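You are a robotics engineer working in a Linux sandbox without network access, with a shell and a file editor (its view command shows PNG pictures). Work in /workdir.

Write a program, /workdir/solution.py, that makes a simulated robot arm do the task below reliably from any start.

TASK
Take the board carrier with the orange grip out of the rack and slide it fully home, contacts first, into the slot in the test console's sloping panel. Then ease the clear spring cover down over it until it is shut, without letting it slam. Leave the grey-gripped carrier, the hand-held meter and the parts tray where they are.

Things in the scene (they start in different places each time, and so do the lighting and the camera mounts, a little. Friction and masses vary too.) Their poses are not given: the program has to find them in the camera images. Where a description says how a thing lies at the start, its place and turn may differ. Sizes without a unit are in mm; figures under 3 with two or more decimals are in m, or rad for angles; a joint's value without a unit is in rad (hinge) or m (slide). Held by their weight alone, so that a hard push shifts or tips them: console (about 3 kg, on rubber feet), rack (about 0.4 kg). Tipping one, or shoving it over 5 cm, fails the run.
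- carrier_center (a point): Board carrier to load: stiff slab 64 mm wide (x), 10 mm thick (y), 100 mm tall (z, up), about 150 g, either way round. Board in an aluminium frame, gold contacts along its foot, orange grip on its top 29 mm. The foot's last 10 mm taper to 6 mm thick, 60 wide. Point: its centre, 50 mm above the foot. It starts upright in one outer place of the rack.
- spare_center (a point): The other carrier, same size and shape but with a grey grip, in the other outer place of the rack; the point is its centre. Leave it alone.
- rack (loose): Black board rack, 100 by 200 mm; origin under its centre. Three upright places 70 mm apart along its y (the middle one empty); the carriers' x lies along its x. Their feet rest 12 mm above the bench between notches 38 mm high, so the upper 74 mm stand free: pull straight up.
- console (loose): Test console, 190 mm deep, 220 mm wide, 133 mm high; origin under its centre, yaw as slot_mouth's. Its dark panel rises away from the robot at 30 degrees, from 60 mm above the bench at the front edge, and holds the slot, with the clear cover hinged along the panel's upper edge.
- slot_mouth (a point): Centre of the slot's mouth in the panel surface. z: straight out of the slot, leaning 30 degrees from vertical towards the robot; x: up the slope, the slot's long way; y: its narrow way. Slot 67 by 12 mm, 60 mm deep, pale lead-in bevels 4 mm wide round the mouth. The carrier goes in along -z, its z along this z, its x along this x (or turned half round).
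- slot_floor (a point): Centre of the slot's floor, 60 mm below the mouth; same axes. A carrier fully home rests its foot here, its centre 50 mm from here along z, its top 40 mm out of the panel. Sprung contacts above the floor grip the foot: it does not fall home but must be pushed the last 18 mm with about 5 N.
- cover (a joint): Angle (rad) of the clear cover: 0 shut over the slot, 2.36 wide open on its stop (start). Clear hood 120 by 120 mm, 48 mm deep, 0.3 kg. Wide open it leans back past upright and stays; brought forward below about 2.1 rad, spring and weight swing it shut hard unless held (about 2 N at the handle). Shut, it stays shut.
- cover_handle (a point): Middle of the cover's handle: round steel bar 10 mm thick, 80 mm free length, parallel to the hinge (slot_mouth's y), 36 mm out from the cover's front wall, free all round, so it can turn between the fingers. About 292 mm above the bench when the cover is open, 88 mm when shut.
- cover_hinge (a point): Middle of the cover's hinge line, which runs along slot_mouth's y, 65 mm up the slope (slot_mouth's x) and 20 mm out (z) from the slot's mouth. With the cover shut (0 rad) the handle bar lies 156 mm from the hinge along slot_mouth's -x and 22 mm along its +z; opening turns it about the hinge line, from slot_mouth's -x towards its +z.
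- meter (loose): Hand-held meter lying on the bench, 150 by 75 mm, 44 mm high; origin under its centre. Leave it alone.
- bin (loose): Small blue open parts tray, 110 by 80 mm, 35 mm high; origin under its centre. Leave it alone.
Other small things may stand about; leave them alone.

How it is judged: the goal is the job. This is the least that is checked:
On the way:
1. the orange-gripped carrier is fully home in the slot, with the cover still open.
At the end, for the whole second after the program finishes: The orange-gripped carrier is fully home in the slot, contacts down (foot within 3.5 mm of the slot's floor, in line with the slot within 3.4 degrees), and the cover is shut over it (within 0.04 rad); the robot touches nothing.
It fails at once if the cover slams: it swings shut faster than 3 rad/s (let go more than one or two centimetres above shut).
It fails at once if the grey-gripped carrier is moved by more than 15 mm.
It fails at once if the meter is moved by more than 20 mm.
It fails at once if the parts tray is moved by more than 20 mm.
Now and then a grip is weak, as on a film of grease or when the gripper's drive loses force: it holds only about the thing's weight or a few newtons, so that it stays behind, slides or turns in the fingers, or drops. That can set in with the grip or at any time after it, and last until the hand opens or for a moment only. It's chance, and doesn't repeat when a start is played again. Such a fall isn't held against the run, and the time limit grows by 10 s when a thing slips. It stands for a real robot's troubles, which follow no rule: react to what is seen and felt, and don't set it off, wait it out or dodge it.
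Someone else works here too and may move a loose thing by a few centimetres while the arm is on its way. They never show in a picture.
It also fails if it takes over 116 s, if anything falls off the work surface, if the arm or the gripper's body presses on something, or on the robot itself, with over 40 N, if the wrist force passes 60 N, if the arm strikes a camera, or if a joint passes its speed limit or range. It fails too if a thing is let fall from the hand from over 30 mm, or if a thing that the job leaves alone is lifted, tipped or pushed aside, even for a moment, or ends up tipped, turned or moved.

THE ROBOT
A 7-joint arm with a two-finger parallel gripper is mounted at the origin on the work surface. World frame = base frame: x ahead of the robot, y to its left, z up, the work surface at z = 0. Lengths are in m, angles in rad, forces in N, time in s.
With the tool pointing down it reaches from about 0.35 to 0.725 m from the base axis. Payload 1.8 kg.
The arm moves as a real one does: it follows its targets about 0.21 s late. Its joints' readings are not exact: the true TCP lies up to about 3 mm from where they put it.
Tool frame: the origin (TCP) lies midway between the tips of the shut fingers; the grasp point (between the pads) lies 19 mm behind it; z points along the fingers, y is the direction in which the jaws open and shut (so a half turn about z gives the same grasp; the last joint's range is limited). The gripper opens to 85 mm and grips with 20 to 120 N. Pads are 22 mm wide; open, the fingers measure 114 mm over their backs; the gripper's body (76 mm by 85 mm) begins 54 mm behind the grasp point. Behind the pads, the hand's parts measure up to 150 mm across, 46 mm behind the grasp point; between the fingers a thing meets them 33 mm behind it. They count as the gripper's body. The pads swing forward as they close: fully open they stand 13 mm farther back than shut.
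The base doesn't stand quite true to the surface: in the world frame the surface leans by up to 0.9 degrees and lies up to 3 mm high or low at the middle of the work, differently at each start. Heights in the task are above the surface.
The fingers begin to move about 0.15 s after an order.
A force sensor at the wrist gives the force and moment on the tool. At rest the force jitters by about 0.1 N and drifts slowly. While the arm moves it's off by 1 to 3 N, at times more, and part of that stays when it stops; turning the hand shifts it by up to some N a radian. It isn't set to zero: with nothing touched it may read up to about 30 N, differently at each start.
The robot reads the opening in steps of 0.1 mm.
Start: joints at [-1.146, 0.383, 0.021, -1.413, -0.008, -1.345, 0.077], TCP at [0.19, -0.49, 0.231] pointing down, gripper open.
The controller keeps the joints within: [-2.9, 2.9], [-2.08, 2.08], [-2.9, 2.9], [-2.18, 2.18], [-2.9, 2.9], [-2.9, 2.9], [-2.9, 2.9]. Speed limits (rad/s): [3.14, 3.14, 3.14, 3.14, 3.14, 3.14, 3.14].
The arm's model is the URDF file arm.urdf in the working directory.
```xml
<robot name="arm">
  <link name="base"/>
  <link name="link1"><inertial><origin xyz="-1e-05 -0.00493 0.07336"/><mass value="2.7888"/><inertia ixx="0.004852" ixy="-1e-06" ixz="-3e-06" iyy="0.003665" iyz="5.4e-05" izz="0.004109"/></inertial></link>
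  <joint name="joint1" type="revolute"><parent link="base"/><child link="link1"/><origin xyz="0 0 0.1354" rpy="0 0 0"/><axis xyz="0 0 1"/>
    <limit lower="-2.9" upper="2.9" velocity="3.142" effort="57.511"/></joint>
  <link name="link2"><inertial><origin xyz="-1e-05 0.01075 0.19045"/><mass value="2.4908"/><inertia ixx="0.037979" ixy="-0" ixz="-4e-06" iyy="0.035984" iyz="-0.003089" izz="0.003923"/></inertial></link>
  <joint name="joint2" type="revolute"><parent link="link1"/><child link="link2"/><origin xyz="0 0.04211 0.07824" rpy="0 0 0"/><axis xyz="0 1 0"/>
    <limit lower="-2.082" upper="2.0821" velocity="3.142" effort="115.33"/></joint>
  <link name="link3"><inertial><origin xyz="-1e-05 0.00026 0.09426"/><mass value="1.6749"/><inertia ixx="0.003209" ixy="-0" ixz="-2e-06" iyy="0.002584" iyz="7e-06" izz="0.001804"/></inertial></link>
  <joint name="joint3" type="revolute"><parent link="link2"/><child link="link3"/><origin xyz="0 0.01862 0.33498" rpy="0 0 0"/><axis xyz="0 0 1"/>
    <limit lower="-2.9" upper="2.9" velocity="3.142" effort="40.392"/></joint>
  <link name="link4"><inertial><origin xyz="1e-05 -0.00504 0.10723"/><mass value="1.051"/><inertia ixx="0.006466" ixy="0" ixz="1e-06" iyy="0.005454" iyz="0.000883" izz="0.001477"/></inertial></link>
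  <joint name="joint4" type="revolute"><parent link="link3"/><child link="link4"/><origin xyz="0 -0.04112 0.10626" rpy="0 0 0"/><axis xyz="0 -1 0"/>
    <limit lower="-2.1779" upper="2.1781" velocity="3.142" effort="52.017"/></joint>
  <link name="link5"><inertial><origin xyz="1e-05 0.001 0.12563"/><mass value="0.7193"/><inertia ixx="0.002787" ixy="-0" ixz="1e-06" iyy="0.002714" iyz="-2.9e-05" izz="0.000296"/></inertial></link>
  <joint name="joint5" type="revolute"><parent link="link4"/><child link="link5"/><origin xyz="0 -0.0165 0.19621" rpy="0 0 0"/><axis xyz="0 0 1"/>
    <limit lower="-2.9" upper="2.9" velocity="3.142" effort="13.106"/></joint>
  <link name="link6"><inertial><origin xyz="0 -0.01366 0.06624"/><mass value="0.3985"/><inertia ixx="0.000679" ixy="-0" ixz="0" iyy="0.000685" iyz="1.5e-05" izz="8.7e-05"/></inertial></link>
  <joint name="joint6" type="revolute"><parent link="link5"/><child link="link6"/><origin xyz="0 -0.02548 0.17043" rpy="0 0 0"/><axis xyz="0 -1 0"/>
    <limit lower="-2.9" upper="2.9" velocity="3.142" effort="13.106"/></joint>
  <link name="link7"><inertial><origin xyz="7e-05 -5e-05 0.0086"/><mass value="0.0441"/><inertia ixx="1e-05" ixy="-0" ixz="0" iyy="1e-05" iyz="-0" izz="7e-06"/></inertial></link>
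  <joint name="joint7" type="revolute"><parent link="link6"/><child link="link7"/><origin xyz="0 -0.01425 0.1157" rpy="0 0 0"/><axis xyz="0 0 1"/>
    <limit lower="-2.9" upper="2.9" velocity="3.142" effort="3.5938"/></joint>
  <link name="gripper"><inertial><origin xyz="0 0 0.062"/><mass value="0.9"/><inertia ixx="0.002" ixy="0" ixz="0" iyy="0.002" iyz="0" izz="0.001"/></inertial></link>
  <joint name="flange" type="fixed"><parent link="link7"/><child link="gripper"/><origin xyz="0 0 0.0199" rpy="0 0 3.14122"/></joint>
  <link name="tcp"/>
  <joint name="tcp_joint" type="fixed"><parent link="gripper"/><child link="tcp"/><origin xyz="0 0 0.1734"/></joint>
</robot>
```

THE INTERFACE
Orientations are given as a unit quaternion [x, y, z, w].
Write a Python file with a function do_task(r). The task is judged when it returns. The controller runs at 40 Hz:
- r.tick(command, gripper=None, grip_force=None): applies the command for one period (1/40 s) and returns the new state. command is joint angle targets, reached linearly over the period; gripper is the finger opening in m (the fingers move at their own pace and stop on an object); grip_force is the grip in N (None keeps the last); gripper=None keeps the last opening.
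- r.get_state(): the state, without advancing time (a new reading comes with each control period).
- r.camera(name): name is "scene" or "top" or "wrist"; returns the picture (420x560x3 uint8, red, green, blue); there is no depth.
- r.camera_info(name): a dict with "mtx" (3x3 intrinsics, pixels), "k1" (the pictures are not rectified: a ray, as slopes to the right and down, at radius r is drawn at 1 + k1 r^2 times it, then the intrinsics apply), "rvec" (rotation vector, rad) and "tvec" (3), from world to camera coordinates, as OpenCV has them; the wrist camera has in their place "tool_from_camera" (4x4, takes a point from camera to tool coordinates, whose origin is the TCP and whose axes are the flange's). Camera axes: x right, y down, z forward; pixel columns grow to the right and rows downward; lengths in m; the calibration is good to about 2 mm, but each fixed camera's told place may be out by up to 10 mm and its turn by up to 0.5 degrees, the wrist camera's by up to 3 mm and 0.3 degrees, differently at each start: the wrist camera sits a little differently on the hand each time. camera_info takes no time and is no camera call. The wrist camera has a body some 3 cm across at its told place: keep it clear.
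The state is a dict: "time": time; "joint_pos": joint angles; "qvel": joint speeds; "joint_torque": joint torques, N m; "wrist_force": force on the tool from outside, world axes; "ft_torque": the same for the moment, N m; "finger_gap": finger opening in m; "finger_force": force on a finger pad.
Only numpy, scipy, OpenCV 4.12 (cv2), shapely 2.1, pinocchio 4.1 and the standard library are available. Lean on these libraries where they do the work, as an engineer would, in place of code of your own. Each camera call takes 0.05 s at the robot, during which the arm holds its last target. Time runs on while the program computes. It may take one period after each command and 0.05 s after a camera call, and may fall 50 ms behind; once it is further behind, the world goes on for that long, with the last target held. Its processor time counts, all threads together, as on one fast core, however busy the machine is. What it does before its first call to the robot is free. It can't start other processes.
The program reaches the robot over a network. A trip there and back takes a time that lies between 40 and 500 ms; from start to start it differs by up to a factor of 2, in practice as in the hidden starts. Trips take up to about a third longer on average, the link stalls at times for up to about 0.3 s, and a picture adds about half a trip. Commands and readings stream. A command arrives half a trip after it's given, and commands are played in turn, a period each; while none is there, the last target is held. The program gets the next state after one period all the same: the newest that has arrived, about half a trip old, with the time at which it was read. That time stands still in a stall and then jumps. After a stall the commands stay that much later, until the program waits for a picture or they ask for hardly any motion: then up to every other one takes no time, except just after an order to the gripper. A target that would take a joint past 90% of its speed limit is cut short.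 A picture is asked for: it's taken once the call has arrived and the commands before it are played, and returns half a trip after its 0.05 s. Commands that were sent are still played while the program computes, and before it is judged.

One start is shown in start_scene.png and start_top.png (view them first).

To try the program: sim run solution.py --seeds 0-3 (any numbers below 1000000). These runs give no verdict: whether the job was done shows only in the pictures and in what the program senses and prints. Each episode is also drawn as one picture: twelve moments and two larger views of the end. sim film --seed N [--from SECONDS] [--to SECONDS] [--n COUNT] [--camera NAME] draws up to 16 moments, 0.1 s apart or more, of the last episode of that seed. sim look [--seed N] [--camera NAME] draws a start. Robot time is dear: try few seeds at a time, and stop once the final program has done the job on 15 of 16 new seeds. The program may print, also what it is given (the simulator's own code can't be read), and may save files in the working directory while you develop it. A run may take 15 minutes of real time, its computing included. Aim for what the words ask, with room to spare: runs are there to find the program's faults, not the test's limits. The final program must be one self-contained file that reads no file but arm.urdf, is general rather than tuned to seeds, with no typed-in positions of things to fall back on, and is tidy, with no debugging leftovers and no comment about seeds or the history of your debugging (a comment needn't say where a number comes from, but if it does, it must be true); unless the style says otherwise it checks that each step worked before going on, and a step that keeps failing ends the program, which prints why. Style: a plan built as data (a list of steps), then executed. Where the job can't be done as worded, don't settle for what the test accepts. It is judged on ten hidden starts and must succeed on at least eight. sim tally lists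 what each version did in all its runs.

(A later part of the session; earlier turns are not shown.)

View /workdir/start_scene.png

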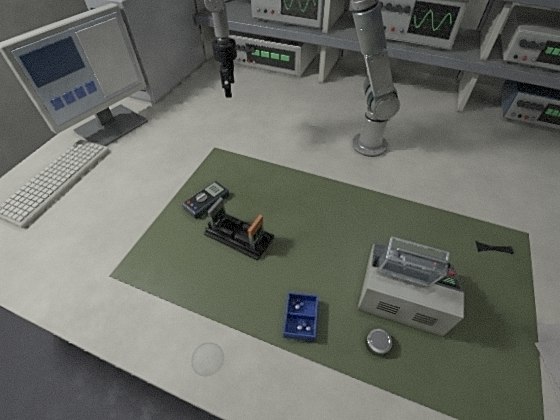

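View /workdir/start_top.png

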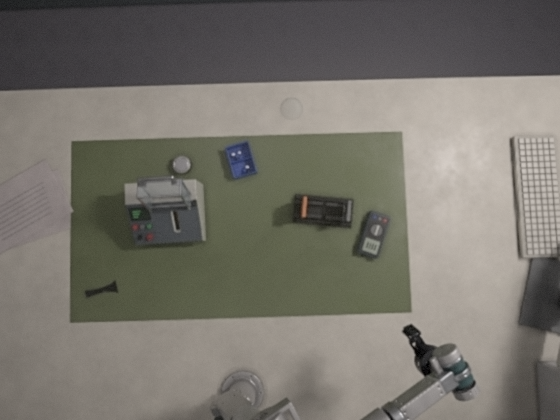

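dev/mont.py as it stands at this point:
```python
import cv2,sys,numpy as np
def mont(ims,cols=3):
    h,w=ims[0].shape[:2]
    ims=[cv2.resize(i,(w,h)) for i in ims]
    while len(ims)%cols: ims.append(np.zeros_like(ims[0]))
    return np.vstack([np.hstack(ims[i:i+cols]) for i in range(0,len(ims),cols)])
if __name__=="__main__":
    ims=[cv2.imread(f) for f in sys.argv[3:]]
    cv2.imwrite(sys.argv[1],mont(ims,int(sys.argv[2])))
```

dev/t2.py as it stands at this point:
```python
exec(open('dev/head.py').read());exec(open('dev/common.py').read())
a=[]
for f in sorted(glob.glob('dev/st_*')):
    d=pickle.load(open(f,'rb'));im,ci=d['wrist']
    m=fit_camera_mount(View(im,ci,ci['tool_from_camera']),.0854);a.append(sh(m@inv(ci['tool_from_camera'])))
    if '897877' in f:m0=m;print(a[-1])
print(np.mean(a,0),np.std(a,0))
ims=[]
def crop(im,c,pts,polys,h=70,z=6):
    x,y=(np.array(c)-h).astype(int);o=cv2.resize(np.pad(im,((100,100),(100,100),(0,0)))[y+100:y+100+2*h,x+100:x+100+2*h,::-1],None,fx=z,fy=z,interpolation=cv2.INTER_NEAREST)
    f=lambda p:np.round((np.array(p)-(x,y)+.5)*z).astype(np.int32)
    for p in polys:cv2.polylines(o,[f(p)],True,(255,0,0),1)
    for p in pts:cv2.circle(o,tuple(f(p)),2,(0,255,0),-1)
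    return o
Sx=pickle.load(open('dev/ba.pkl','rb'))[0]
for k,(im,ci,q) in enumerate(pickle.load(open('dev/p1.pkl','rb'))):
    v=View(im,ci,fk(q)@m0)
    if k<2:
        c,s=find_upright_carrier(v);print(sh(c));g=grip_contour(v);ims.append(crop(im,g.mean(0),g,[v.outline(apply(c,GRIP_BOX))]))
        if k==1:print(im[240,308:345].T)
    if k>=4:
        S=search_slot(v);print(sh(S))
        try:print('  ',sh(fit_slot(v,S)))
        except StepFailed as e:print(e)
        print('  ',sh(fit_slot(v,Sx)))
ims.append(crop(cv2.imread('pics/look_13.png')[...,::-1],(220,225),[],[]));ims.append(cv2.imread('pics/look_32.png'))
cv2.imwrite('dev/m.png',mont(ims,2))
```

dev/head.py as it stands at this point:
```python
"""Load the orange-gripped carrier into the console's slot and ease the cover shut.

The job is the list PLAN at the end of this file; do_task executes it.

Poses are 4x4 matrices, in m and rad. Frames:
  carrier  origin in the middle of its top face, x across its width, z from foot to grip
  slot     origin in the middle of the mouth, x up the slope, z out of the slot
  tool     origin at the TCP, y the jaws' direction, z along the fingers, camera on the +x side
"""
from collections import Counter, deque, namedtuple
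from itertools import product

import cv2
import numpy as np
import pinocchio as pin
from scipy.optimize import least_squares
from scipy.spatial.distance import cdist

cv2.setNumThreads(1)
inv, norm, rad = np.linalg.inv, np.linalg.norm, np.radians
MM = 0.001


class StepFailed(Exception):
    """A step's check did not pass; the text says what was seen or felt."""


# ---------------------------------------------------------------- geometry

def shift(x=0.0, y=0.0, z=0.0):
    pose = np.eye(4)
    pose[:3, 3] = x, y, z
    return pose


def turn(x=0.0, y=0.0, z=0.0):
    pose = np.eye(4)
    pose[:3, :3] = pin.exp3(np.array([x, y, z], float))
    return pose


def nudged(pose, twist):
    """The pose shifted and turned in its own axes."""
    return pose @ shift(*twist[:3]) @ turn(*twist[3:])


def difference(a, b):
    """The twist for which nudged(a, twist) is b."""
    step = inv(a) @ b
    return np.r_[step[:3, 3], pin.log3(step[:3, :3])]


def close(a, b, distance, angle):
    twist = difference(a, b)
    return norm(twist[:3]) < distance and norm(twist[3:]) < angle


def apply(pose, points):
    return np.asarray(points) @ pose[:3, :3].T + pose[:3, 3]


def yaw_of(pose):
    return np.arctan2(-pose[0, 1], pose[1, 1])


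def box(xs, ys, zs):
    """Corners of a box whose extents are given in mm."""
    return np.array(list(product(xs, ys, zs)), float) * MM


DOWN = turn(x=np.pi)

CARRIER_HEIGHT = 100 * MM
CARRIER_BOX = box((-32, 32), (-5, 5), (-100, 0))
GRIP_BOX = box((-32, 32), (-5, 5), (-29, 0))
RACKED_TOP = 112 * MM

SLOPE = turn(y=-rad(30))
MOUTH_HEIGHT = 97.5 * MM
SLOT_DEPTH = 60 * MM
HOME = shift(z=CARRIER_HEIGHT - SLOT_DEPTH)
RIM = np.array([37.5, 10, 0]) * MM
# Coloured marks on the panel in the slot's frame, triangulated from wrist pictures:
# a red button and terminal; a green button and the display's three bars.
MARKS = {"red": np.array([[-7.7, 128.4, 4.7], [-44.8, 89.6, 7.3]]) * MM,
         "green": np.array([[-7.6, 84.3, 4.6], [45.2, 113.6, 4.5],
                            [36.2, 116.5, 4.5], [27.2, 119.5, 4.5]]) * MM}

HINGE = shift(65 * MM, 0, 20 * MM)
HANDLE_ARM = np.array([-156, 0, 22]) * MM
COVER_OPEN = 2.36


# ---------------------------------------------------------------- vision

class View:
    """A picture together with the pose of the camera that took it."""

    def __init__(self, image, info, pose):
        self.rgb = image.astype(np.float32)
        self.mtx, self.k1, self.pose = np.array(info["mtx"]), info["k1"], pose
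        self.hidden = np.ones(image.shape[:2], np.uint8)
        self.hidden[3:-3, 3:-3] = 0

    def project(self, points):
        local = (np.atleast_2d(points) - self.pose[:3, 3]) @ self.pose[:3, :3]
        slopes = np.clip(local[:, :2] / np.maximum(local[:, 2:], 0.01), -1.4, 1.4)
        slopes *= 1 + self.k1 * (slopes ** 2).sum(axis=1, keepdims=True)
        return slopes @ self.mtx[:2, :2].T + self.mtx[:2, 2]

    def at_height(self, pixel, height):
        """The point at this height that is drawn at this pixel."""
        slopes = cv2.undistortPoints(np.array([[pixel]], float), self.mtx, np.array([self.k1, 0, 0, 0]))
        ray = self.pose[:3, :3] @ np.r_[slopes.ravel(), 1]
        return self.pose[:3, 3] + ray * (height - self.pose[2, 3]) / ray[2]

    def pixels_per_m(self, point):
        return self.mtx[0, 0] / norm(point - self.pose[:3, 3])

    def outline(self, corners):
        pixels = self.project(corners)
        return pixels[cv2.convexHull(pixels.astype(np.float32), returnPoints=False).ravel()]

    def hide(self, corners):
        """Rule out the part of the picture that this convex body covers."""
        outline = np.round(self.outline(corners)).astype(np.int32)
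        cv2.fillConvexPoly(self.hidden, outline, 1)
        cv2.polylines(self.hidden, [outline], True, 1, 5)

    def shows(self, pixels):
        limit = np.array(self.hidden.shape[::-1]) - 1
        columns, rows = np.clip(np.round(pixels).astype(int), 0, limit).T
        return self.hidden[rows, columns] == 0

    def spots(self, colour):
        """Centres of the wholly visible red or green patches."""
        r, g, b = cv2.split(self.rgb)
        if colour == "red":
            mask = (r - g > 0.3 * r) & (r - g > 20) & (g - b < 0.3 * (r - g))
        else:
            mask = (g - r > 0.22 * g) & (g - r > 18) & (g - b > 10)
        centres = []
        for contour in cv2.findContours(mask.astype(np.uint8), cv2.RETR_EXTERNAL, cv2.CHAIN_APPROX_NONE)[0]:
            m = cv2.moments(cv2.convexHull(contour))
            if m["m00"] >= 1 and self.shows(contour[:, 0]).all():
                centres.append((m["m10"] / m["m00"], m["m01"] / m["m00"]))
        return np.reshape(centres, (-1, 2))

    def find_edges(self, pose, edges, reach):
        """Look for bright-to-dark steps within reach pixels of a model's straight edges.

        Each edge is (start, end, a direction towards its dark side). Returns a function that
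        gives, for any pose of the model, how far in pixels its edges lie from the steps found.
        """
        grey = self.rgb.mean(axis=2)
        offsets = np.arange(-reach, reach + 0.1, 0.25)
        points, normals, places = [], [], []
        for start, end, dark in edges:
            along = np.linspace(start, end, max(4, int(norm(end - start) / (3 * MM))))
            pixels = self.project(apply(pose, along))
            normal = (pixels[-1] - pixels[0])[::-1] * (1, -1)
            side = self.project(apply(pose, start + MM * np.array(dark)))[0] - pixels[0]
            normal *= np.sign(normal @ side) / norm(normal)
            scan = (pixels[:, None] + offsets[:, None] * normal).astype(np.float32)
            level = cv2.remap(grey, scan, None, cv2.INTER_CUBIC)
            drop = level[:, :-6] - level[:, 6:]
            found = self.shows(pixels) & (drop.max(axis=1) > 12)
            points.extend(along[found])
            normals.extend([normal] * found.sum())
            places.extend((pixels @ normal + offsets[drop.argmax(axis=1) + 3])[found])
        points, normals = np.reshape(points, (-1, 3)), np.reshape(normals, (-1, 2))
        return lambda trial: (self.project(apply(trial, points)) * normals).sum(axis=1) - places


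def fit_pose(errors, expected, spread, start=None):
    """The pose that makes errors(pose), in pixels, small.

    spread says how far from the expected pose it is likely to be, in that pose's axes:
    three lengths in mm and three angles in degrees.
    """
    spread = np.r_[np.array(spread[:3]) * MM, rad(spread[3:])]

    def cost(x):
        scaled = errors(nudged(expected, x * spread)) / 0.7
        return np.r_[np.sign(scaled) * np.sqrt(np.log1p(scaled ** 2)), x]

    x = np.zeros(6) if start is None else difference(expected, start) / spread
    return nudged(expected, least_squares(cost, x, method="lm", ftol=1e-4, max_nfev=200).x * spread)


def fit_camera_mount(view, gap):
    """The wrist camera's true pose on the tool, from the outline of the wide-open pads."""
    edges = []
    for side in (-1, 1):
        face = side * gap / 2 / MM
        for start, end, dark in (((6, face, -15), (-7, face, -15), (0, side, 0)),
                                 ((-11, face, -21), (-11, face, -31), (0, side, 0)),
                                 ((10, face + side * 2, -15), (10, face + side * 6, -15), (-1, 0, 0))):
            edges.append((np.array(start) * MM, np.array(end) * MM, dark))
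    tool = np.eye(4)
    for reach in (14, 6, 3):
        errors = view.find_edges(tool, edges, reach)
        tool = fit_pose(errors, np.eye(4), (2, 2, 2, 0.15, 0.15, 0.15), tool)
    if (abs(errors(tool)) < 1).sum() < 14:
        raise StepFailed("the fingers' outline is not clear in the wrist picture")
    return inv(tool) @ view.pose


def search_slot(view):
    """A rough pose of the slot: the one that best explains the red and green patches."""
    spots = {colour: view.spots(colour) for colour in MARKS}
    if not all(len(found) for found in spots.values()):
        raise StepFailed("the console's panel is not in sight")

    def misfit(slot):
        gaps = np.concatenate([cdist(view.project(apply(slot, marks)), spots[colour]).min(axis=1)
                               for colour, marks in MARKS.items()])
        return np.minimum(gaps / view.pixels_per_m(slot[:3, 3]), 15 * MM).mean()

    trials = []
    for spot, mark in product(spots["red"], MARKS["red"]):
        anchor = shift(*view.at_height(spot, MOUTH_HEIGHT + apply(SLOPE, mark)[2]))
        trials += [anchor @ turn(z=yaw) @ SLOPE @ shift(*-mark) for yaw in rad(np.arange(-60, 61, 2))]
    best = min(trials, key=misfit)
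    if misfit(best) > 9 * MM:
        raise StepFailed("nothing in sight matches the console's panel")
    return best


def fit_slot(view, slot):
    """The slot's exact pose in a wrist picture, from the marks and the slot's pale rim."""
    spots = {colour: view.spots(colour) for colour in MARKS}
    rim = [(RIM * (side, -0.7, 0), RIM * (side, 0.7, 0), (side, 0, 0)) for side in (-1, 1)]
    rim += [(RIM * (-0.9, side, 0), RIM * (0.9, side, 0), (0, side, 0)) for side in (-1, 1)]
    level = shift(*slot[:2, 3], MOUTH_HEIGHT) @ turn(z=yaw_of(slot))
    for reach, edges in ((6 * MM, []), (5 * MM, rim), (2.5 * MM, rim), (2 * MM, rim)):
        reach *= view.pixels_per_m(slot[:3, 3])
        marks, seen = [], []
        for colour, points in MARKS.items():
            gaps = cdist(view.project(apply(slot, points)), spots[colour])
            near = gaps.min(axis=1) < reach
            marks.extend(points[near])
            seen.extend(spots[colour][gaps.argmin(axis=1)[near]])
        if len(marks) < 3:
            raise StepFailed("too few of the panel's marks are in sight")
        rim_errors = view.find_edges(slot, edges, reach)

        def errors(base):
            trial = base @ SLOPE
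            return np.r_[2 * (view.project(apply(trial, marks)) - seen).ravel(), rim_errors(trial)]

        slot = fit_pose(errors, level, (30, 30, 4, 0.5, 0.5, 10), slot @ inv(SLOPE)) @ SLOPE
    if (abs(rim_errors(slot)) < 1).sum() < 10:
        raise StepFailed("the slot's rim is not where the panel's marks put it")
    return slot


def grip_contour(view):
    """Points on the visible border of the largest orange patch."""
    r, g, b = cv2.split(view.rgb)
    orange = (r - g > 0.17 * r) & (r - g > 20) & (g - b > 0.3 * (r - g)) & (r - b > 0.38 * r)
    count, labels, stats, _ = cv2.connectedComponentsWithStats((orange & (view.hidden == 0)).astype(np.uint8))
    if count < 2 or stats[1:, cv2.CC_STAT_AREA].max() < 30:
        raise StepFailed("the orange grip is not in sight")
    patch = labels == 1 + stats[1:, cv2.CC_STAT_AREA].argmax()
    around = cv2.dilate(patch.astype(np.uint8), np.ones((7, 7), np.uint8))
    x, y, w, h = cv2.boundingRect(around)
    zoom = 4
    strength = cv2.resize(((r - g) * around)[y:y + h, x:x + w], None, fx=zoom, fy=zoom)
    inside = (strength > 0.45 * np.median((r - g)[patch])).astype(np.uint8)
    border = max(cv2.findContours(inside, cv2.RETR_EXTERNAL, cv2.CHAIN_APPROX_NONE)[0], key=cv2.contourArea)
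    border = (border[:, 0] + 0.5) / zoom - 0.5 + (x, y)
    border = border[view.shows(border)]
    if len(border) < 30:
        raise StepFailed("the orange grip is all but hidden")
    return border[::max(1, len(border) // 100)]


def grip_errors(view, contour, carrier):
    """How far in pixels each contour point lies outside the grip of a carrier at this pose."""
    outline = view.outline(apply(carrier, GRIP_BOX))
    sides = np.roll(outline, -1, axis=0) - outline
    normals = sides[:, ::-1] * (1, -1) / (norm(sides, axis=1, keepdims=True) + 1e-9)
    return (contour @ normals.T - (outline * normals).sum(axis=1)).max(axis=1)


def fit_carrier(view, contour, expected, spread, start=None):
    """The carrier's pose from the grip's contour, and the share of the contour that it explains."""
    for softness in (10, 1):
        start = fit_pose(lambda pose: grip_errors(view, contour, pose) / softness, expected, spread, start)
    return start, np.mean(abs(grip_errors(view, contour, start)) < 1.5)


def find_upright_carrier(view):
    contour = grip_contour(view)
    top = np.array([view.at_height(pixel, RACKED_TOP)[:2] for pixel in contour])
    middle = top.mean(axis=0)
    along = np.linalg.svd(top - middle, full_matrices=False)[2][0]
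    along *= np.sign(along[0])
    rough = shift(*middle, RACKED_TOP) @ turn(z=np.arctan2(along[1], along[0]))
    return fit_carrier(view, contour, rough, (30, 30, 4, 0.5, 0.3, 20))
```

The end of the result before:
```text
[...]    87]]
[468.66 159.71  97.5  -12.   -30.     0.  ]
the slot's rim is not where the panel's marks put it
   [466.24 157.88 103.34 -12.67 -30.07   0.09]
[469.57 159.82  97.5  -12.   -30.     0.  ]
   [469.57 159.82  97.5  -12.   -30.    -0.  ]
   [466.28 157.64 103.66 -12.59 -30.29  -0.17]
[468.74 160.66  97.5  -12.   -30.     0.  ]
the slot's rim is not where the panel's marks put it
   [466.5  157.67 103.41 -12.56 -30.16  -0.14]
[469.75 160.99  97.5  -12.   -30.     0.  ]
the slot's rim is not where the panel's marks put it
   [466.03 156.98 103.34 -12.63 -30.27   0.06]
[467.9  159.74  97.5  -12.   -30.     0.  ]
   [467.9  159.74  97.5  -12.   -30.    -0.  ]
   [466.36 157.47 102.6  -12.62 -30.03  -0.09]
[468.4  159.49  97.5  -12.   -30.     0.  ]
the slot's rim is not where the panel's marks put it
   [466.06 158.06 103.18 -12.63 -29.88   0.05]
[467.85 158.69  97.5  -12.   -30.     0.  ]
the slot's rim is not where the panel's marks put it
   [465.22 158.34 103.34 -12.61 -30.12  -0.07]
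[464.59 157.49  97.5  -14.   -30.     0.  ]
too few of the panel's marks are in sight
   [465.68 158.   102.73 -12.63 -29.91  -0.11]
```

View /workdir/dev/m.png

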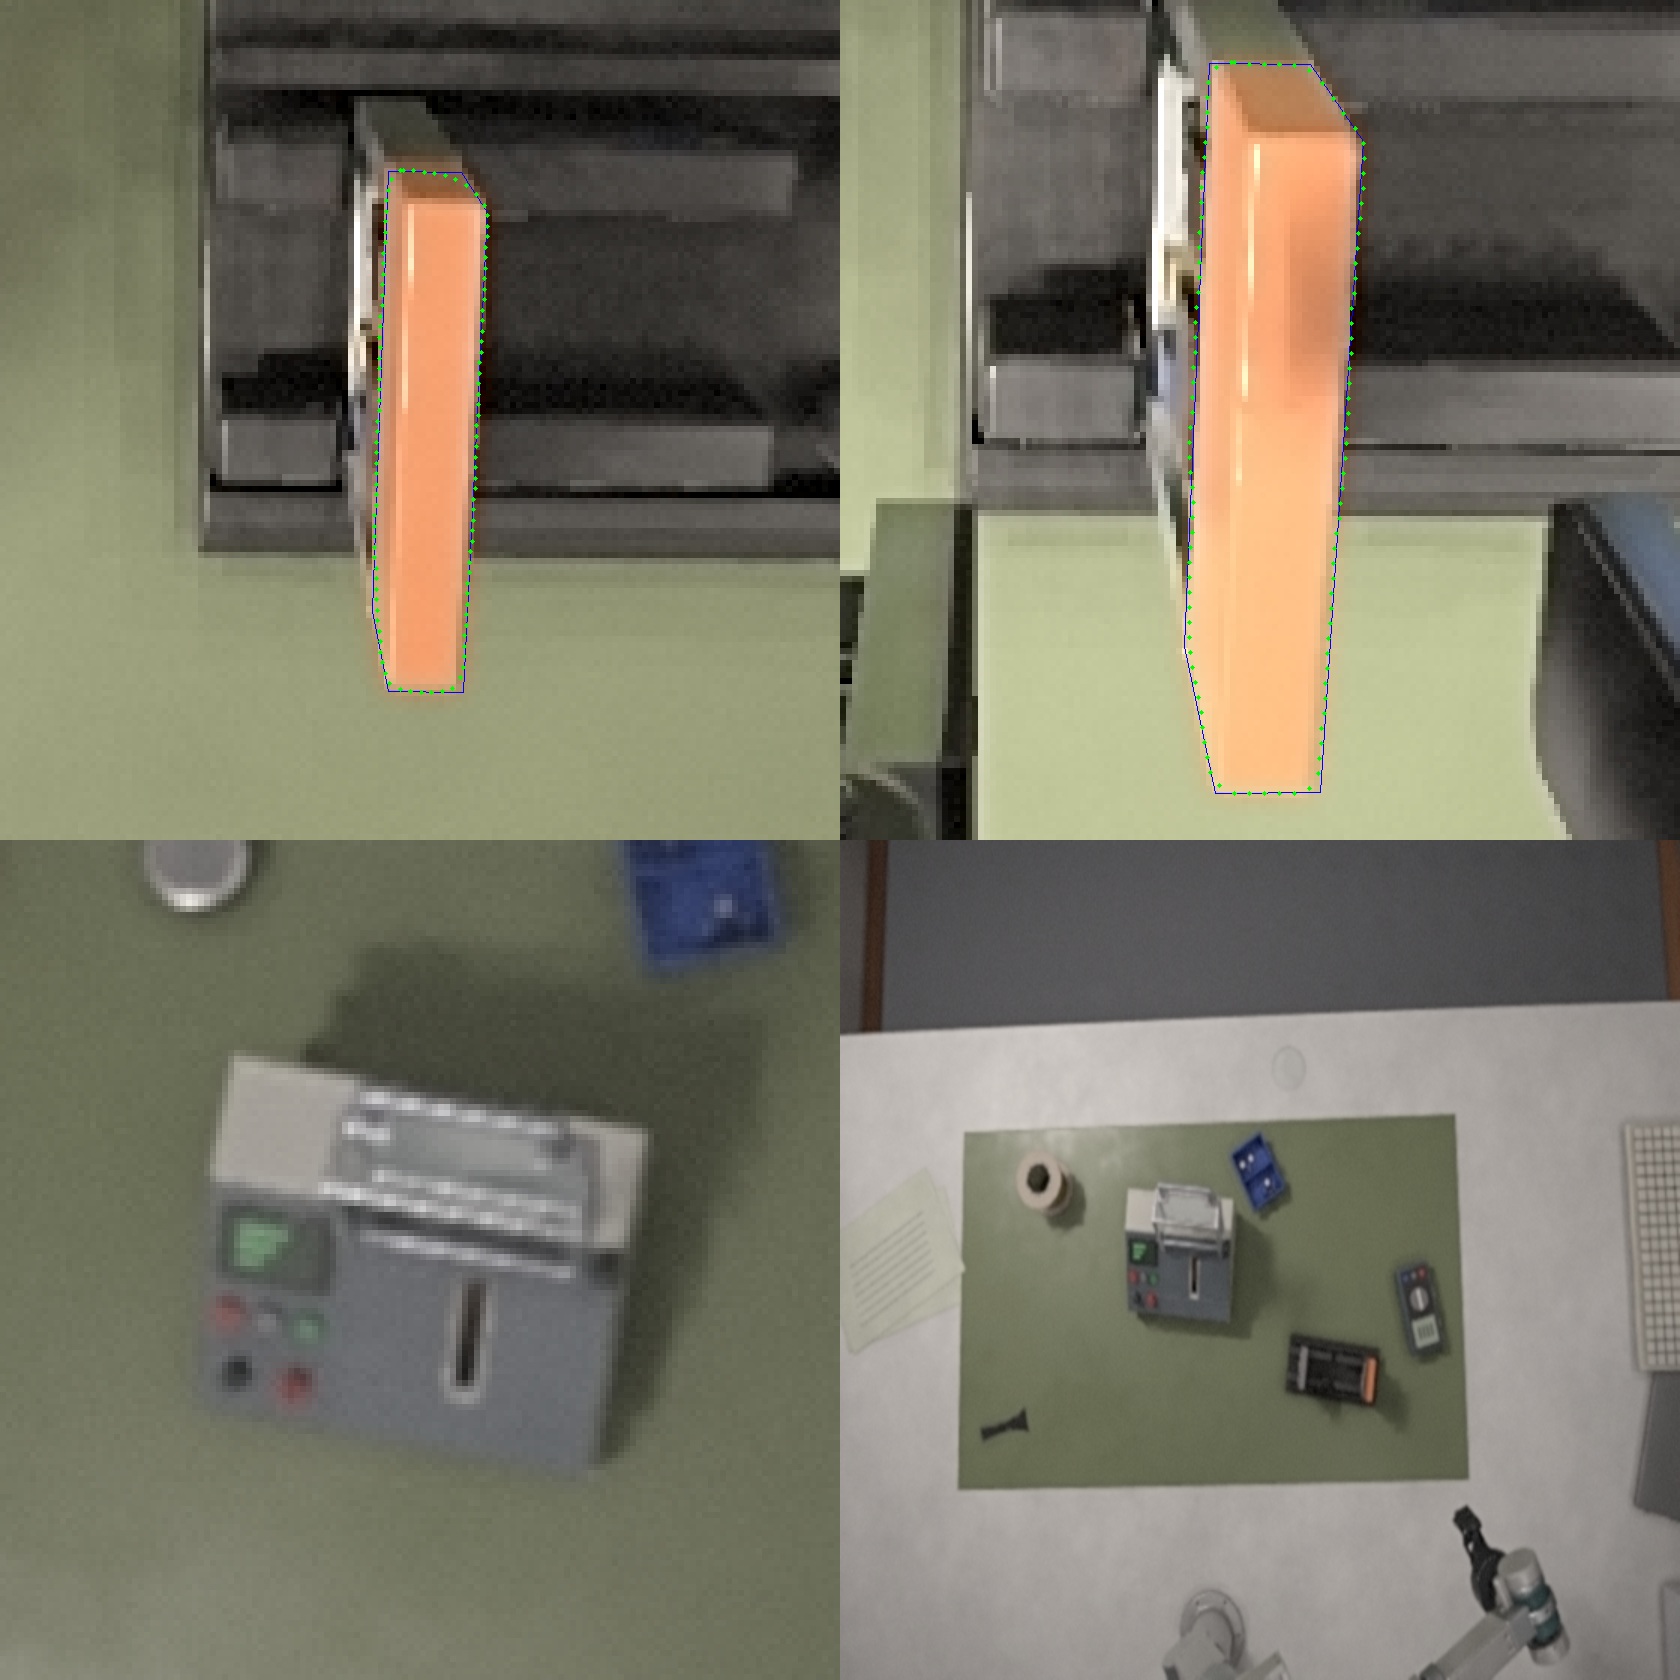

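```bash
cd /workdir; python3 - <<'E'
s=open('dev/head.py').read()
s=s.replace('''    def cost(x):
        scaled''','''    first = np.zeros(6) if start is None else difference(expected, start) / spread

    def cost(step):
        x = first + step
        scaled''').replace('''    x = np.zeros(6) if start is None else difference(expected, start) / spread
    return nudged(expected, least_squares(cost, x, method="lm", ftol=1e-4, max_nfev=200).x * spread)''','''    step = least_squares(cost, np.zeros(6), method="lm", ftol=1e-4, max_nfev=200).x
    return nudged(expected, (first + step) * spread)''').replace("rad(spread[3:])]\n\n    first","rad(spread[3:])]\n    first")
s=s.replace('''    strength = cv2.resize(((r - g) * around)[y:y + h, x:x + w], None, fx=zoom, fy=zoom)
    inside = (strength > 0.45 * np.median((r - g)[patch])).astype(np.uint8)
''','''    strength = ((r - g) * around)[y:y + h, x:x + w]
    level = 0.45 * np.maximum(cv2.dilate(strength, np.ones((5, 5))), 0.6 * np.median((r - g)[patch]))
    inside = (cv2.resize(strength - level, None, fx=zoom, fy=zoom) > 0).astype(np.uint8)
''')
s=s.replace("(r - g > 0.3 * r) & (r - g > 20)","(r - g > 0.22 * r) & (r - g > 18)")
s=s.replace("((10, face + side * 2, -15), (10, face + side * 6, -15)","((9.5, face + side * 2, -15), (9.5, face + side * 6, -15)")
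open('dev/head.py','w').write(s)
E
python3 dev/t2.py
cat > dev/arm.py <<'E'


# ---------------------------------------------------------------- the arm

RATE = 40
JOINT_MARGIN = 0.02
JOINT_SPEED = 1.6


class Kinematics:
    def __init__(self):
        self.model = pin.buildModelFromUrdf("arm.urdf")
        self.data = self.model.createData()
        self.tcp = self.model.getFrameId("tcp")
        self.limit = self.model.upperPositionLimit - JOINT_MARGIN

    def pose(self, q):
        pin.framesForwardKinematics(self.model, self.data, np.asarray(q))
        return self.data.oMf[self.tcp].homogeneous.copy()

    def solve(self, goal, q):
        """Joint angles near q for a tool pose, or None. The elbow stays upright unless a limit forbids it."""
        for _ in range(60):
            now = self.pose(q)
            error = np.r_[goal[:3, 3] - now[:3, 3], pin.log3(goal[:3, :3] @ now[:3, :3].T), -0.004 * q[2]]
            jacobian = np.vstack([
                pin.computeFrameJacobian(self.model, self.data, q, self.tcp, pin.LOCAL_WORLD_ALIGNED),
                0.004 * np.eye(7)[2]])
            for _ in range(2):
                step = np.linalg.solve(jacobian.T @ jacobian + 1e-5 * np.eye(7), jacobian.T @ error)
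                jacobian[:, (abs(q) >= self.limit) & (q * step > 0)] = 0
            size = abs(step).max()
            q = np.clip(q + step * 0.2 / max(size, 0.2), -self.limit, self.limit)
            if size < 1e-4:
                break
        return q if q[3] < -0.15 and close(self.pose(q), goal, 0.5 * MM, 0.003) else None
E
cat > dev/t3.py <<'E'
exec(open('dev/head.py').read());exec(open('dev/arm.py').read());exec(open('dev/common.py').read())
K=Kinematics();q0=np.array([0,.38,0,-1.4,0,-1.3,0])
for x,y in [(.41,.05),(.43,.05),(.45,.05),(.47,.05)]:
  for yaw in (-15,0,15):
    S=shift(x,y,.097)@turn(z=rad(yaw))@SLOPE
    print(x,y,yaw)
    for b in (0,10,20): print('  ins',b,K.solve(S@shift(z=.033)@turn(y=rad(b))@DOWN@shift(z=.019),q0))
    for t in (0,10,20): print('  shut',t,K.solve(S@shift(-.091,0,.042)@turn(y=rad(30-t))@DOWN@turn(z=-np.pi/2)@shift(z=.02),q0))
for r in (.65,.68,.72):
    for b in (0,5,10,15,20):print(r,b,[K.solve(shift(r,0,z)@turn(y=rad(b))@DOWN@shift(z=.019),q0) for z in (.105,.16,.24)])
E
python3 dev/t3.py
```

```text
[ 1.26 -0.58  0.31  0.11  0.01 -0.08]
[ 0.17  0.35 -0.47  0.06  0.01 -0.04] [1.25 1.05 1.2  0.05 0.   0.03]
[572.02 -65.24 114.5   11.08  -0.03   2.  ]
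[572.57 -65.39 115.06  10.94  -0.06   1.62]
[[ 56 177 168 144 148 154 151 174 251 254 253 250 248 249 255 255 247 251 252 254 255 255 253 247 247 244 245 242 241 241 232 192 149  95  92  90
   96]
 [ 58 178 168 142 141 139 125 134 198 191 185 180 179 184 193 239 183 183 180 177 176 174 170 163 163 160 161 160 162 167 169 143 116  76  81  84
   91]
 [ 64 190 181 153 144 134 110 110 165 151 139 131 129 133 143 189 133 132 128 125 124 123 121 114 115 113 115 114 118 127 134 117  98  64  74  79
   87]]
[468.07 159.89  97.5  -12.   -30.     0.  ]
   [465.8  158.   103.27 -12.67 -30.03   0.17]
   [465.8  158.   103.27 -12.67 -30.04   0.17]
[468.99 159.98  97.5  -12.   -30.     0.  ]
   [465.83 157.76 103.51 -12.6  -30.18  -0.1 ]
   [465.83 157.77 103.51 -12.6  -30.18  -0.1 ]
[468.22 160.79  97.5  -12.   -30.     0.  ]
   [466.06 157.82 103.4  -12.57 -30.22  -0.08]
   [466.06 157.82 103.4  -12.57 -30.22  -0.08]
[469.99 161.71  97.5  -12.   -30.     0.  ]
   [466.11 157.45 103.38 -12.67 -30.12   0.15]
   [466.12 157.46 103.37 -12.67 -30.13   0.15]
[467.87 160.62  97.5  -12.   -30.     0.  ]
   [466.42 157.91 102.83 -12.65 -29.92   0.04]
   [466.39 157.91 102.92 -12.64 -29.91   0.01]
[467.95 159.8   97.5  -12.   -30.     0.  ]
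   [465.66 158.16 103.07 -12.64 -29.87   0.12]
   [465.67 158.18 103.06 -12.63 -29.85   0.1 ]
[467.61 158.5   97.5  -12.   -30.     0.  ]
   [465.04 157.98 103.6  -12.63 -30.16   0.01]
   [465.06 157.98 103.62 -12.62 -30.14   0.01]
[464.39 157.19  97.5  -14.   -30.     0.  ]
   [465.43 157.72 103.14 -12.61 -29.98  -0.12]
   [465.43 157.72 103.14 -12.61 -29.98  -0.13]
0.41 0.05 -15
  ins 0 [ 1.41  0.71 -1.32 -2.16  1.03 -0.47 -0.28]
  ins 10 [ 1.04  0.28 -0.75 -2.16 -0.01 -0.48  0.62]
  ins 20 [ 0.3   0.16 -0.   -2.13 -0.14 -0.71  0.66]
  shut 0 [ 0.76  0.27 -0.47 -2.16  0.18 -0.75 -1.13]
  shut 10 [ 1.35  0.65 -1.22 -2.16  0.82 -0.74 -1.68]
  shut 20 None
0.41 0.05 0
  ins 0 None
  ins 10 [ 0.98  0.26 -0.76 -2.16  0.2  -0.46  0.1 ]
  ins 20 [ 0.25  0.15 -0.   -2.14 -0.07 -0.69  0.3 ]
  shut 0 [ 0.8   0.3  -0.6  -2.16  0.25 -0.75 -1.53]
  shut 10 None
  shut 20 None
0.41 0.05 15
  ins 0 None
  ins 10 [ 0.74  0.2  -0.6  -2.16  0.32 -0.49 -0.35]
  ins 20 [ 0.2   0.15  0.   -2.13  0.02 -0.69 -0.07]
  shut 0 [ 0.71  0.3  -0.6  -2.16  0.24 -0.75 -1.87]
  shut 10 None
  shut 20 None
0.43 0.05 -15
  ins 0 [ 1.32  0.54 -1.1  -2.16  0.55 -0.32  0.16]
  ins 10 [ 0.76  0.23 -0.45 -2.16 -0.2  -0.49  0.76]
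  ins 20 [ 0.28  0.2  -0.   -2.08 -0.14 -0.72  0.64]
  shut 0 [ 0.47  0.24 -0.16 -2.16  0.06 -0.75 -1.03]
  shut 10 [ 1.19  0.44 -0.92 -2.16  0.44 -0.6  -1.32]
  shut 20 None
0.43 0.05 0
  ins 0 [ 1.2   0.48 -1.12 -2.16  0.97 -0.37 -0.61]
  ins 10 [ 0.69  0.21 -0.46 -2.16  0.02 -0.46  0.24]
  ins 20 [ 0.24  0.19 -0.   -2.08 -0.06 -0.7   0.28]
  shut 0 [ 0.51  0.25 -0.29 -2.16  0.1  -0.75 -1.41]
  shut 10 [ 1.16  0.52 -1.09 -2.16  0.72 -0.67 -1.96]
  shut 20 None
0.43 0.05 15
  ins 0 [ 0.95  0.35 -0.96 -2.16  1.02 -0.43 -1.04]
  ins 10 [ 0.45  0.17 -0.3  -2.16  0.18 -0.48 -0.24]
  ins 20 [ 0.19  0.19  0.   -2.07  0.02 -0.7  -0.09]
  shut 0 [ 0.43  0.25 -0.28 -2.16  0.1  -0.75 -1.75]
  shut 10 [ 0.99  0.46 -1.02 -2.16  0.72 -0.68 -2.34]
  shut 20 None
0.45 0.05 -15
  ins 0 [ 1.18  0.45 -0.92 -2.16  0.18 -0.27  0.5 ]
  ins 10 [ 0.47  0.2  -0.16 -2.16 -0.33 -0.51  0.85]
  ins 20 [ 0.27  0.24 -0.   -2.03 -0.13 -0.73  0.62]
  shut 0 [ 0.31  0.24  0.   -2.14 -0.   -0.76 -1.  ]
  shut 10 [ 0.95  0.34 -0.64 -2.16  0.18 -0.57 -1.1 ]
  shut 20 None
0.45 0.05 0
  ins 0 [ 1.03  0.36 -0.86 -2.16  0.56 -0.26 -0.24]
  ins 10 [ 0.41  0.19 -0.17 -2.16 -0.12 -0.46  0.34]
  ins 20 [ 0.22  0.23 -0.   -2.03 -0.06 -0.71  0.27]
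  shut 0 [ 0.25  0.23  0.   -2.16 -0.   -0.76 -1.32]
  shut 10 [ 0.95  0.36 -0.78 -2.16  0.4  -0.58 -1.66]
  shut 20 None
0.45 0.05 15
  ins 0 [ 0.68  0.25 -0.62 -2.16  0.73 -0.33 -0.79]
  ins 10 [ 0.17  0.16 -0.01 -2.16  0.07 -0.48 -0.15]
  ins 20 [ 0.18  0.23  0.   -2.02  0.02 -0.71 -0.1 ]
  shut 0 [ 0.17  0.23  0.   -2.15 -0.   -0.76 -1.66]
  shut 10 [ 0.76  0.33 -0.7  -2.16  0.43 -0.6  -2.07]
  shut 20 None
0.47 0.05 -15
  ins 0 [ 1.02  0.39 -0.74 -2.16 -0.16 -0.26  0.78]
  ins 10 [ 0.31  0.21 -0.   -2.13 -0.38 -0.53  0.88]
  ins 20 [ 0.25  0.28 -0.   -1.97 -0.13 -0.74  0.6 ]
  shut 0 [ 0.3   0.28  0.   -2.08 -0.   -0.78 -1.01]
  shut 10 [ 0.69  0.28 -0.36 -2.16 -0.   -0.58 -0.96]
  shut 20 [ 1.27  0.55 -1.02 -2.16  0.63 -0.45 -1.46]
0.47 0.05 0
  ins 0 [ 0.84  0.31 -0.65 -2.16  0.25 -0.23  0.04]
  ins 10 [ 0.24  0.2  -0.   -2.14 -0.18 -0.47  0.39]
  ins 20 [ 0.21  0.27 -0.   -1.98 -0.06 -0.72  0.25]
  shut 0 [ 0.23  0.27  0.   -2.1  -0.   -0.77 -1.34]
  shut 10 [ 0.69  0.29 -0.49 -2.16  0.18 -0.56 -1.48]
  shut 20 None
0.47 0.05 15
  ins 0 [ 0.44  0.22 -0.34 -2.16  0.52 -0.29 -0.61]
  ins 10 [ 0.16  0.2   0.   -2.11  0.08 -0.49 -0.16]
  ins 20 [ 0.17  0.27  0.   -1.97  0.02 -0.73 -0.11]
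  shut 0 [ 0.16  0.27  0.   -2.1  -0.   -0.77 -1.67]
  shut 10 [ 0.49  0.27 -0.4  -2.16  0.24 -0.57 -1.9 ]
  shut 20 [ 0.96  0.56 -1.12 -2.16  1.12 -0.66 -2.75]
0.65 0 [array([ 0.06,  0.77,  0.  , -1.17, -0.  , -1.19,  0.06]), array([ 0.06,  0.73,  0.  , -1.1 , -0.  , -1.32,  0.06]), array([ 0.06,  0.7 ,  0.  , -0.94, -0.  , -1.51,  0.06])]
0.65 5 [array([ 0.05,  0.83,  0.  , -1.06,  0.  , -1.34,  0.05]), array([ 0.05,  0.8 ,  0.  , -0.98,  0.  , -1.46,  0.05]), array([ 0.05,  0.77,  0.  , -0.8 ,  0.  , -1.66,  0.05])]
0.65 10 [array([ 0.05,  0.9 ,  0.  , -0.94,  0.01, -1.48,  0.05]), array([ 0.05,  0.87,  0.  , -0.85,  0.01, -1.6 ,  0.05]), array([ 0.05,  0.86,  0.  , -0.65,  0.01, -1.81,  0.05])]
0.65 15 [array([ 0.05,  0.98,  0.  , -0.8 ,  0.01, -1.63,  0.05]), array([ 0.05,  0.95,  0.  , -0.7 ,  0.01, -1.75,  0.05]), array([ 0.05,  0.96,  0.  , -0.46,  0.01, -1.98,  0.05])]
0.65 20 [array([ 0.05,  1.06,  0.  , -0.65,  0.02, -1.78,  0.05]), array([ 0.05,  1.05,  0.  , -0.53,  0.02, -1.91,  0.05]), None]
0.68 0 [array([ 0.05,  0.84,  0.  , -1.04, -0.  , -1.26,  0.05]), array([ 0.05,  0.81,  0.  , -0.95, -0.  , -1.38,  0.05]), array([ 0.05,  0.79,  0.  , -0.77, -0.  , -1.58,  0.05])]
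0.68 5 [array([ 0.05,  0.91,  0.  , -0.91,  0.  , -1.41,  0.05]), array([ 0.05,  0.88,  0.  , -0.81,  0.  , -1.53,  0.05]), array([ 0.05,  0.88,  0.  , -0.6 ,  0.  , -1.75,  0.05])]
0.68 10 [array([ 0.05,  0.99,  0.  , -0.76,  0.01, -1.57,  0.05]), array([ 0.05,  0.97,  0.  , -0.65,  0.01, -1.7 ,  0.05]), array([ 0.05,  0.99,  0.  , -0.38,  0.01, -1.94,  0.05])]
0.68 15 [array([ 0.05,  1.08,  0.  , -0.59,  0.01, -1.73,  0.05]), array([ 0.05,  1.07,  0.  , -0.45,  0.01, -1.88,  0.05]), None]
0.68 20 [array([ 0.05,  1.2 ,  0.  , -0.35,  0.02, -1.94,  0.05]), None, None]
0.72 0 [array([ 0.05,  0.95,  0.  , -0.82, -0.  , -1.37,  0.05]), array([ 0.05,  0.93,  0.  , -0.72, -0.  , -1.5 ,  0.05]), array([ 0.05,  0.94,  0.  , -0.47, -0.  , -1.73,  0.05])]
0.72 5 [array([ 0.05,  1.04,  0.  , -0.65,  0.  , -1.54,  0.05]), array([ 0.05,  1.03,  0.  , -0.52,  0.  , -1.68,  0.05]), None]
0.72 10 [array([ 0.05,  1.15,  0.  , -0.43,  0.01, -1.74,  0.05]), array([ 0.05,  1.19,  0.  , -0.2 ,  0.01, -1.93,  0.05]), None]
0.72 15 [None, None, None]
0.72 20 [None, None, None]
```

```bash
cd /workdir; cat >> dev/arm.py <<'E'


class Arm:
    """Motion, touch and sight, allowing for the lag between a command and its reading."""

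    def __init__(self, robot):
        self.kinematics = Kinematics()
        self.robot = robot
        self.state = robot.get_state()
        self.q = np.array(self.state["joint_pos"])
        self.mount = np.array(robot.camera_info("wrist")["tool_from_camera"])
        self.readings = deque(maxlen=8)
        self.bias = np.zeros(3)

    @property
    def target(self):
        return self.kinematics.pose(self.q)

    @property
    def pose(self):
        return self.kinematics.pose(self.state["joint_pos"])

    @property
    def gap(self):
        return self.state["finger_gap"]

    @property
    def force(self):
        """Force on the tool since the last tare, in world axes. The sensor's offset turns with the tool."""
        return self.pose[:3, :3] @ (np.mean(list(self.readings)[-3:], axis=0) - self.bias)

    def tick(self, q=None, **gripper):
        if q is not None:
            self.q = q
        self.state = self.robot.tick(self.q, **gripper)
        self.readings.append(self.state["wrist_force"] @ self.pose[:3, :3])

    def wait(self, seconds):
        for _ in range(round(seconds * RATE)):
            self.tick()

    def settle(self):
        """Wait until the readings show the arm at its target."""
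        for _ in range(round(1.5 * RATE)):
            self.tick()
            if abs(self.state["joint_pos"] - self.q).max() < 0.002:
                return

    def tare(self):
        self.wait(self.readings.maxlen / RATE)
        self.bias = np.mean(self.readings, axis=0)

    def jaws(self, opening, force=20):
        """Move the fingers and wait until they are there or have stopped on something."""
        self.tick(gripper=opening, grip_force=force)
        closing = opening < self.gap
        gaps = {}
        for _ in range(3 * RATE):
            self.tick()
            gaps[self.state["time"]] = self.gap
            steady = len(gaps) > 6 and np.ptp(list(gaps.values())[-6:]) < 0.2 * MM
            pinching = closing and max(gaps.values()) - self.gap > 2 * MM
            if abs(self.gap - opening) < 1.5 * MM or (steady and pinching):
                return

    def move(self, *goals, speed=0.25, limit=15):
        """Pass along straight lines through the goals; stop and fail on meeting more than limit newtons."""
        path, times, start = [self.q], [0.0], self.target
        for goal in goals:
            twist = difference(start, goal)
            count = int(max(norm(twist[:3]) / (8 * MM), norm(twist[3:]) / 0.05)) + 1
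            period = max(norm(twist[:3]) / speed, norm(twist[3:]) / (5 * speed), 1e-6) / count
            for i in range(1, count + 1):
                path.append(self.joints_for(nudged(start, twist * i / count), path[-1]))
                times.append(times[-1] + max(period, abs(path[-1] - path[-2]).max() / JOINT_SPEED))
            start = goal
        window = np.hanning(int(np.interp(speed, (0.05, 0.25), (10, 24))))
        clock = np.arange(1 - len(window), times[-1] * RATE + len(window)) / RATE
        samples = np.transpose([np.convolve(np.interp(clock, times, joint), window / window.sum(), "valid")
                                for joint in np.transpose(path)])
        before = self.force
        for i, q in enumerate(samples):
            self.tick(q)
            if norm(self.force) > norm(before) + limit:
                reached = norm(samples[:i + 1] - self.state["joint_pos"], axis=1).argmin()
                for back in samples[max(reached - 6, 0):i][::-1]:
                    self.tick(back)
                self.settle()
                raise StepFailed("the hand met something on its way")
        self.settle()

    def joints_for(self, pose, near):
        q = self.kinematics.solve(pose, near)
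        if q is None:
            raise StepFailed("the pose is out of the arm's reach")
        return q

    def feed(self, path, length, lead, stop, top_speed=0.04):
        """Follow path(s) for s from 0 to length, in contact; return how far the hand got and if it was stopped.

        The command stays within lead(s) of where the hand was last read to be, which bounds the force
        however late the readings are. The hand yields to sideways force and stops at stop(s) newtons
        against the motion.
        """
        sent, reached, speed, give = 0.0, 0.0, 0.0, np.zeros(3)
        progress = deque(maxlen=round(1.5 * RATE))
        while reached < length - 0.3 * MM:
            here = path(reached)[:3, 3]
            ahead = (path(reached + MM)[:3, 3] - here) / MM
            reached += (self.pose[:3, 3] - give - here) @ ahead / (ahead @ ahead)
            ahead /= norm(ahead)
            force = self.force
            progress.append(reached)
            stuck = len(progress) == progress.maxlen and reached - progress[0] < 0.3 * MM
            if -force @ ahead > stop(reached) or norm(force) > 35 or stuck:
                return reached, True
            sideways = force - (force @ ahead) * ahead
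            give += sideways * max(1 - 3 / (norm(sideways) + 1e-9), 0) * 0.15 * MM / RATE
            room = min(reached + lead(sent), length) - sent
            speed = np.clip(room / 0.1, 0, min(top_speed, speed + 0.15 / RATE))
            sent += speed / RATE
            q = self.joints_for(shift(*give) @ path(sent), self.q)
            for between in np.linspace(self.q, q, int(abs(q - self.q).max() * RATE / JOINT_SPEED) + 2)[1:]:
                self.tick(between)
        return reached, False

    def wrist_view(self):
        """A picture from the wrist, in world coordinates, with the fingers ruled out."""
        image = self.robot.camera("wrist")
        self.tick()
        view = View(image, self.robot.camera_info("wrist"), self.pose @ self.mount)
        half = self.gap / 2 / MM
        for side in (-1, 1):
            view.hide(apply(self.pose, box((-11, 11.5), (side * half, side * (half + 15)), (-45, 0))))
        view.hide(apply(self.pose, box((-20, 19), (-70, 70), (-75, -40))))
        return view

    def top_view(self):
        """A picture from above, with everything outside the arm's working area ruled out."""
        info = self.robot.camera_info("top")
        view = View(self.robot.camera("top"), info, inv(shift(*info["tvec"]) @ turn(*info["rvec"])))
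        view.hidden[:] = 1
        area = view.outline(box((150, 850), (-650, 600), (0, 120)))
        cv2.fillConvexPoly(view.hidden, np.round(area).astype(np.int32), 0)
        return view
E
cat > dev/job.py <<'E'


# ---------------------------------------------------------------- the job

GRIP_DEPTH = 26 * MM
GRIP_OPENING = 34 * MM
GRIP_FORCE = 50
BAR_DEPTH = 21 * MM
BAR_OPENING = 28 * MM


def carrier_grasp(lean):
    """Tool pose in the carrier's frame, the wrist leaning away from the robot by the given angle."""
    return shift(z=-GRIP_DEPTH / 2) @ turn(y=lean) @ DOWN @ shift(z=GRIP_DEPTH / 2)


def handle_grasp(angle, lean):
    """Tool pose in the slot's frame at this cover angle, the wrist leaning towards the robot from vertical."""
    bar = apply(HINGE @ turn(y=angle), HANDLE_ARM)
    return shift(*bar) @ inv(SLOPE) @ turn(y=-lean) @ DOWN @ turn(z=-np.pi / 2) @ shift(z=BAR_DEPTH)


class Job:
    def __init__(self, robot):
        self.arm = Arm(robot)

    def easiest(self, leans, poses_for):
        def effort(lean):
            total = 0.1 * abs(lean - leans[0])
            for pose in poses_for(lean):
                q = self.arm.kinematics.solve(pose, np.array([0, 0.4, 0, -1.4, 0, -1.3, 0]))
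                total += 10 if q is None else abs(q[2]) + max(q[3] + 0.65, 0) + max(-2.05 - q[3], 0)
            return total
        return min(leans, key=effort)

    def calibrate(self):
        arm = self.arm
        arm.tare()
        view = View(arm.robot.camera("wrist"), arm.robot.camera_info("wrist"), arm.mount)
        arm.mount = fit_camera_mount(view, arm.gap)

    def survey(self):
        view = self.arm.top_view()
        self.slot = search_slot(view)
        self.carrier, _ = find_upright_carrier(view)
        LOG('survey', self.slot, self.carrier)

    def grip_carrier(self):
        arm = self.arm
        arm.tick(gripper=GRIP_OPENING)
        for h in (.09, .04):
            arm.move(self.carrier @ shift(-.015, 0, h) @ DOWN)
            self.carrier, share = find_upright_carrier(arm.wrist_view())
            LOG('carrier', self.carrier, share)
            self.carrier = shift(*self.carrier[:3, 3]) @ turn(z=yaw_of(self.carrier))
        self.lean = self.easiest(rad([12, 16, 20, 8, 4, 0]), lambda lean: [
            self.carrier @ shift(z=0.06) @ carrier_grasp(lean), self.slot @ HOME @ carrier_grasp(lean)])
        grasp = carrier_grasp(self.lean)
        arm.tare()
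        arm.move(self.carrier @ shift(z=0.04) @ grasp, self.carrier @ grasp, speed=0.06, limit=8)
        arm.jaws(0, GRIP_FORCE)
        LOG('gripped', np.degrees(self.lean), arm.gap, arm.state['finger_force'], arm.force)
        self.held = inv(grasp)
        self.measure_hold()
        arm.move(self.carrier @ shift(z=0.06) @ grasp, speed=0.08)
        LOG('lifted', arm.force)
        self.measure_hold()

    def measure_hold(self):
        view = self.arm.wrist_view()
        c, share = fit_carrier(view, grip_contour(view), self.arm.pose @ self.held, (5, .3, 5, .2, 5, .2))
        LOG('hold', inv(self.arm.pose @ self.held) @ c, share)
        view.hide(apply(c, CARRIER_BOX))
        return view

    def insert(self):
        arm = self.arm
        grasp = inv(self.held)
        arm.move(self.carrier @ shift(z=0.13) @ carrier_grasp(0), self.slot @ shift(-.05, -.15, .15) @ grasp, self.slot @ shift(-.05, 0, .14) @ grasp)
        view = self.measure_hold()
        self.slot = fit_slot(view, search_slot(view))
        LOG('slot', self.slot)
        arm.move(self.slot @ shift(z=.112) @ grasp, speed=.1)
        view = self.measure_hold()
        LOG('slot', fit_slot(view, search_slot(view)))
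        arm.tare()
        LOG('feed', arm.feed(lambda s: self.slot @ shift(z=.112 - s) @ grasp, .077, lambda s: np.interp(s, (0.02, .03, .062, .068), (.005, .01, .01, .002)), lambda s: 14), arm.force)
        arm.wait(1)
        LOG('after', arm.force, inv(self.slot) @ arm.pose @ self.held)
        self.measure_hold()
        arm.jaws(.025)
        arm.move(self.slot @ shift(-.015, z=.11) @ grasp, speed=.1)
        view = arm.wrist_view()
        c, share = fit_carrier(view, grip_contour(view), self.slot @ HOME, (2, 1, 10, 1, 1, 1))
        view.hide(apply(c, box((-32, 32), (-5, 5), (-40, 0))))
        self.slot = fit_slot(view, search_slot(view))
        LOG('seated', inv(self.slot) @ c, share, self.slot)

    def cover(self):
        arm = self.arm
        l0 = rad(10)
        l1 = self.easiest(rad([20, 16, 12, 8]), lambda lean: [self.slot @ handle_grasp(0, lean)])
        arm.tick(gripper=BAR_OPENING)
        g = self.slot @ handle_grasp(COVER_OPEN, l0)
        arm.move(g @ shift(0, -.1, -.05), g @ shift(z=-.05))
        view = arm.wrist_view()
        view.hide(apply(self.slot @ HOME, box((-32, 32), (-5, 5), (-40, 0))))
        try:
            LOG('slot', fit_slot(view, search_slot(view)))
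        except StepFailed as e:
            LOG(e)
        arm.tare()
        arm.move(g, speed=.06, limit=8)
        arm.jaws(0, 20)
        LOG('bar', arm.gap, arm.force, np.degrees(l1))
        arm.wrist_view()
        R = norm(HANDLE_ARM); L = R * COVER_OPEN
        LOG('shut', L, arm.feed(lambda s: self.slot @ handle_grasp(COVER_OPEN - s / R, l0 + (l1 - l0) * s / L), L + .008,
                             lambda s: np.interp(L - s, (.008, .08), (.003, .04)), lambda s: 8 if s > L - .03 else 20, .07))
        arm.wait(1)
        LOG('after', arm.force, arm.gap)
        arm.wrist_view()
        arm.jaws(.02)
        arm.move(arm.target @ shift(z=-.1), speed=.1)
        arm.wrist_view()


def do_task(r):
    job = Job(r)
    for s in (job.calibrate, job.survey, job.grip_carrier, job.insert, job.cover):
        s()
E
cat > dev/rec.py <<'E'

import pickle as _pk
from scipy.spatial.transform import Rotation as _Rot
np.set_printoptions(precision=2,suppress=True,linewidth=200)
_R=[]
def _f(a):
    if isinstance(a,np.ndarray) and a.shape==(4,4): return np.r_[a[:3,3]*1e3,_Rot.from_matrix(a[:3,:3]).as_euler('ZYX',degrees=True)].round(1)
    if isinstance(a,float): return round(float(a),4)
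    if isinstance(a,tuple): return tuple(map(_f,a))
    return a
def LOG(*a):
    _R[0].ev.append((len(_R[0].log),a[0]));print('%.1f'%_R[0].r.get_state()['time'],'#%d'%(len(_R[0].pics)-1),*map(_f,a))
class _Rec:
    def __init__(s,r): s.r=r;s.log=[];s.pics=[];s.ev=[];s.get_state=r.get_state;s.camera_info=r.camera_info
    def tick(s,q,**k):
        st=s.r.tick(q,**k);s.log.append((np.array(q),k,st));return st
    def camera(s,n):
        im=s.r.camera(n);s.pics.append((n,im,s.r.camera_info(n),s.r.get_state()));return im
_do=do_task
def do_task(r):
    rec=_Rec(r);_R[:]=[rec];k='%06d'%(abs(r.camera_info('top')['tvec'][0])*1e9%1e6);print('key',k)
    try:_do(rec)
    finally:_pk.dump((rec.log,rec.pics,rec.ev),open(f'dev/run_{k}.pkl','wb'))
E
cat > dev/pics.py <<'E'
import pickle,sys,cv2;sys.path.insert(0,'dev');from mont import mont
log,pics,ev=pickle.load(open(f'dev/run_{sys.argv[1]}.pkl','rb'))
idx=list(map(int,sys.argv[2:])) or range(1,len(pics))
cv2.imwrite('dev/m.png',mont([cv2.putText(pics[i][1][...,::-1].copy(),f"#{i} {pics[i][3]['time']:.1f}",(5,20),0,.6,(0,255,255),2) for i in idx],3 if len(idx)<13 else 4))
E
python3 - <<'E'
exec(open('dev/head.py').read());exec(open('dev/job.py').read())
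print((SLOPE@handle_grasp(2.36,rad(10))).round(3))
E
```

```text
[[ 0.     0.985  0.174  0.112]
 [ 1.    -0.    -0.    -0.   ]
 [-0.     0.174 -0.985  0.174]
 [ 0.     0.     0.     1.   ]]
```

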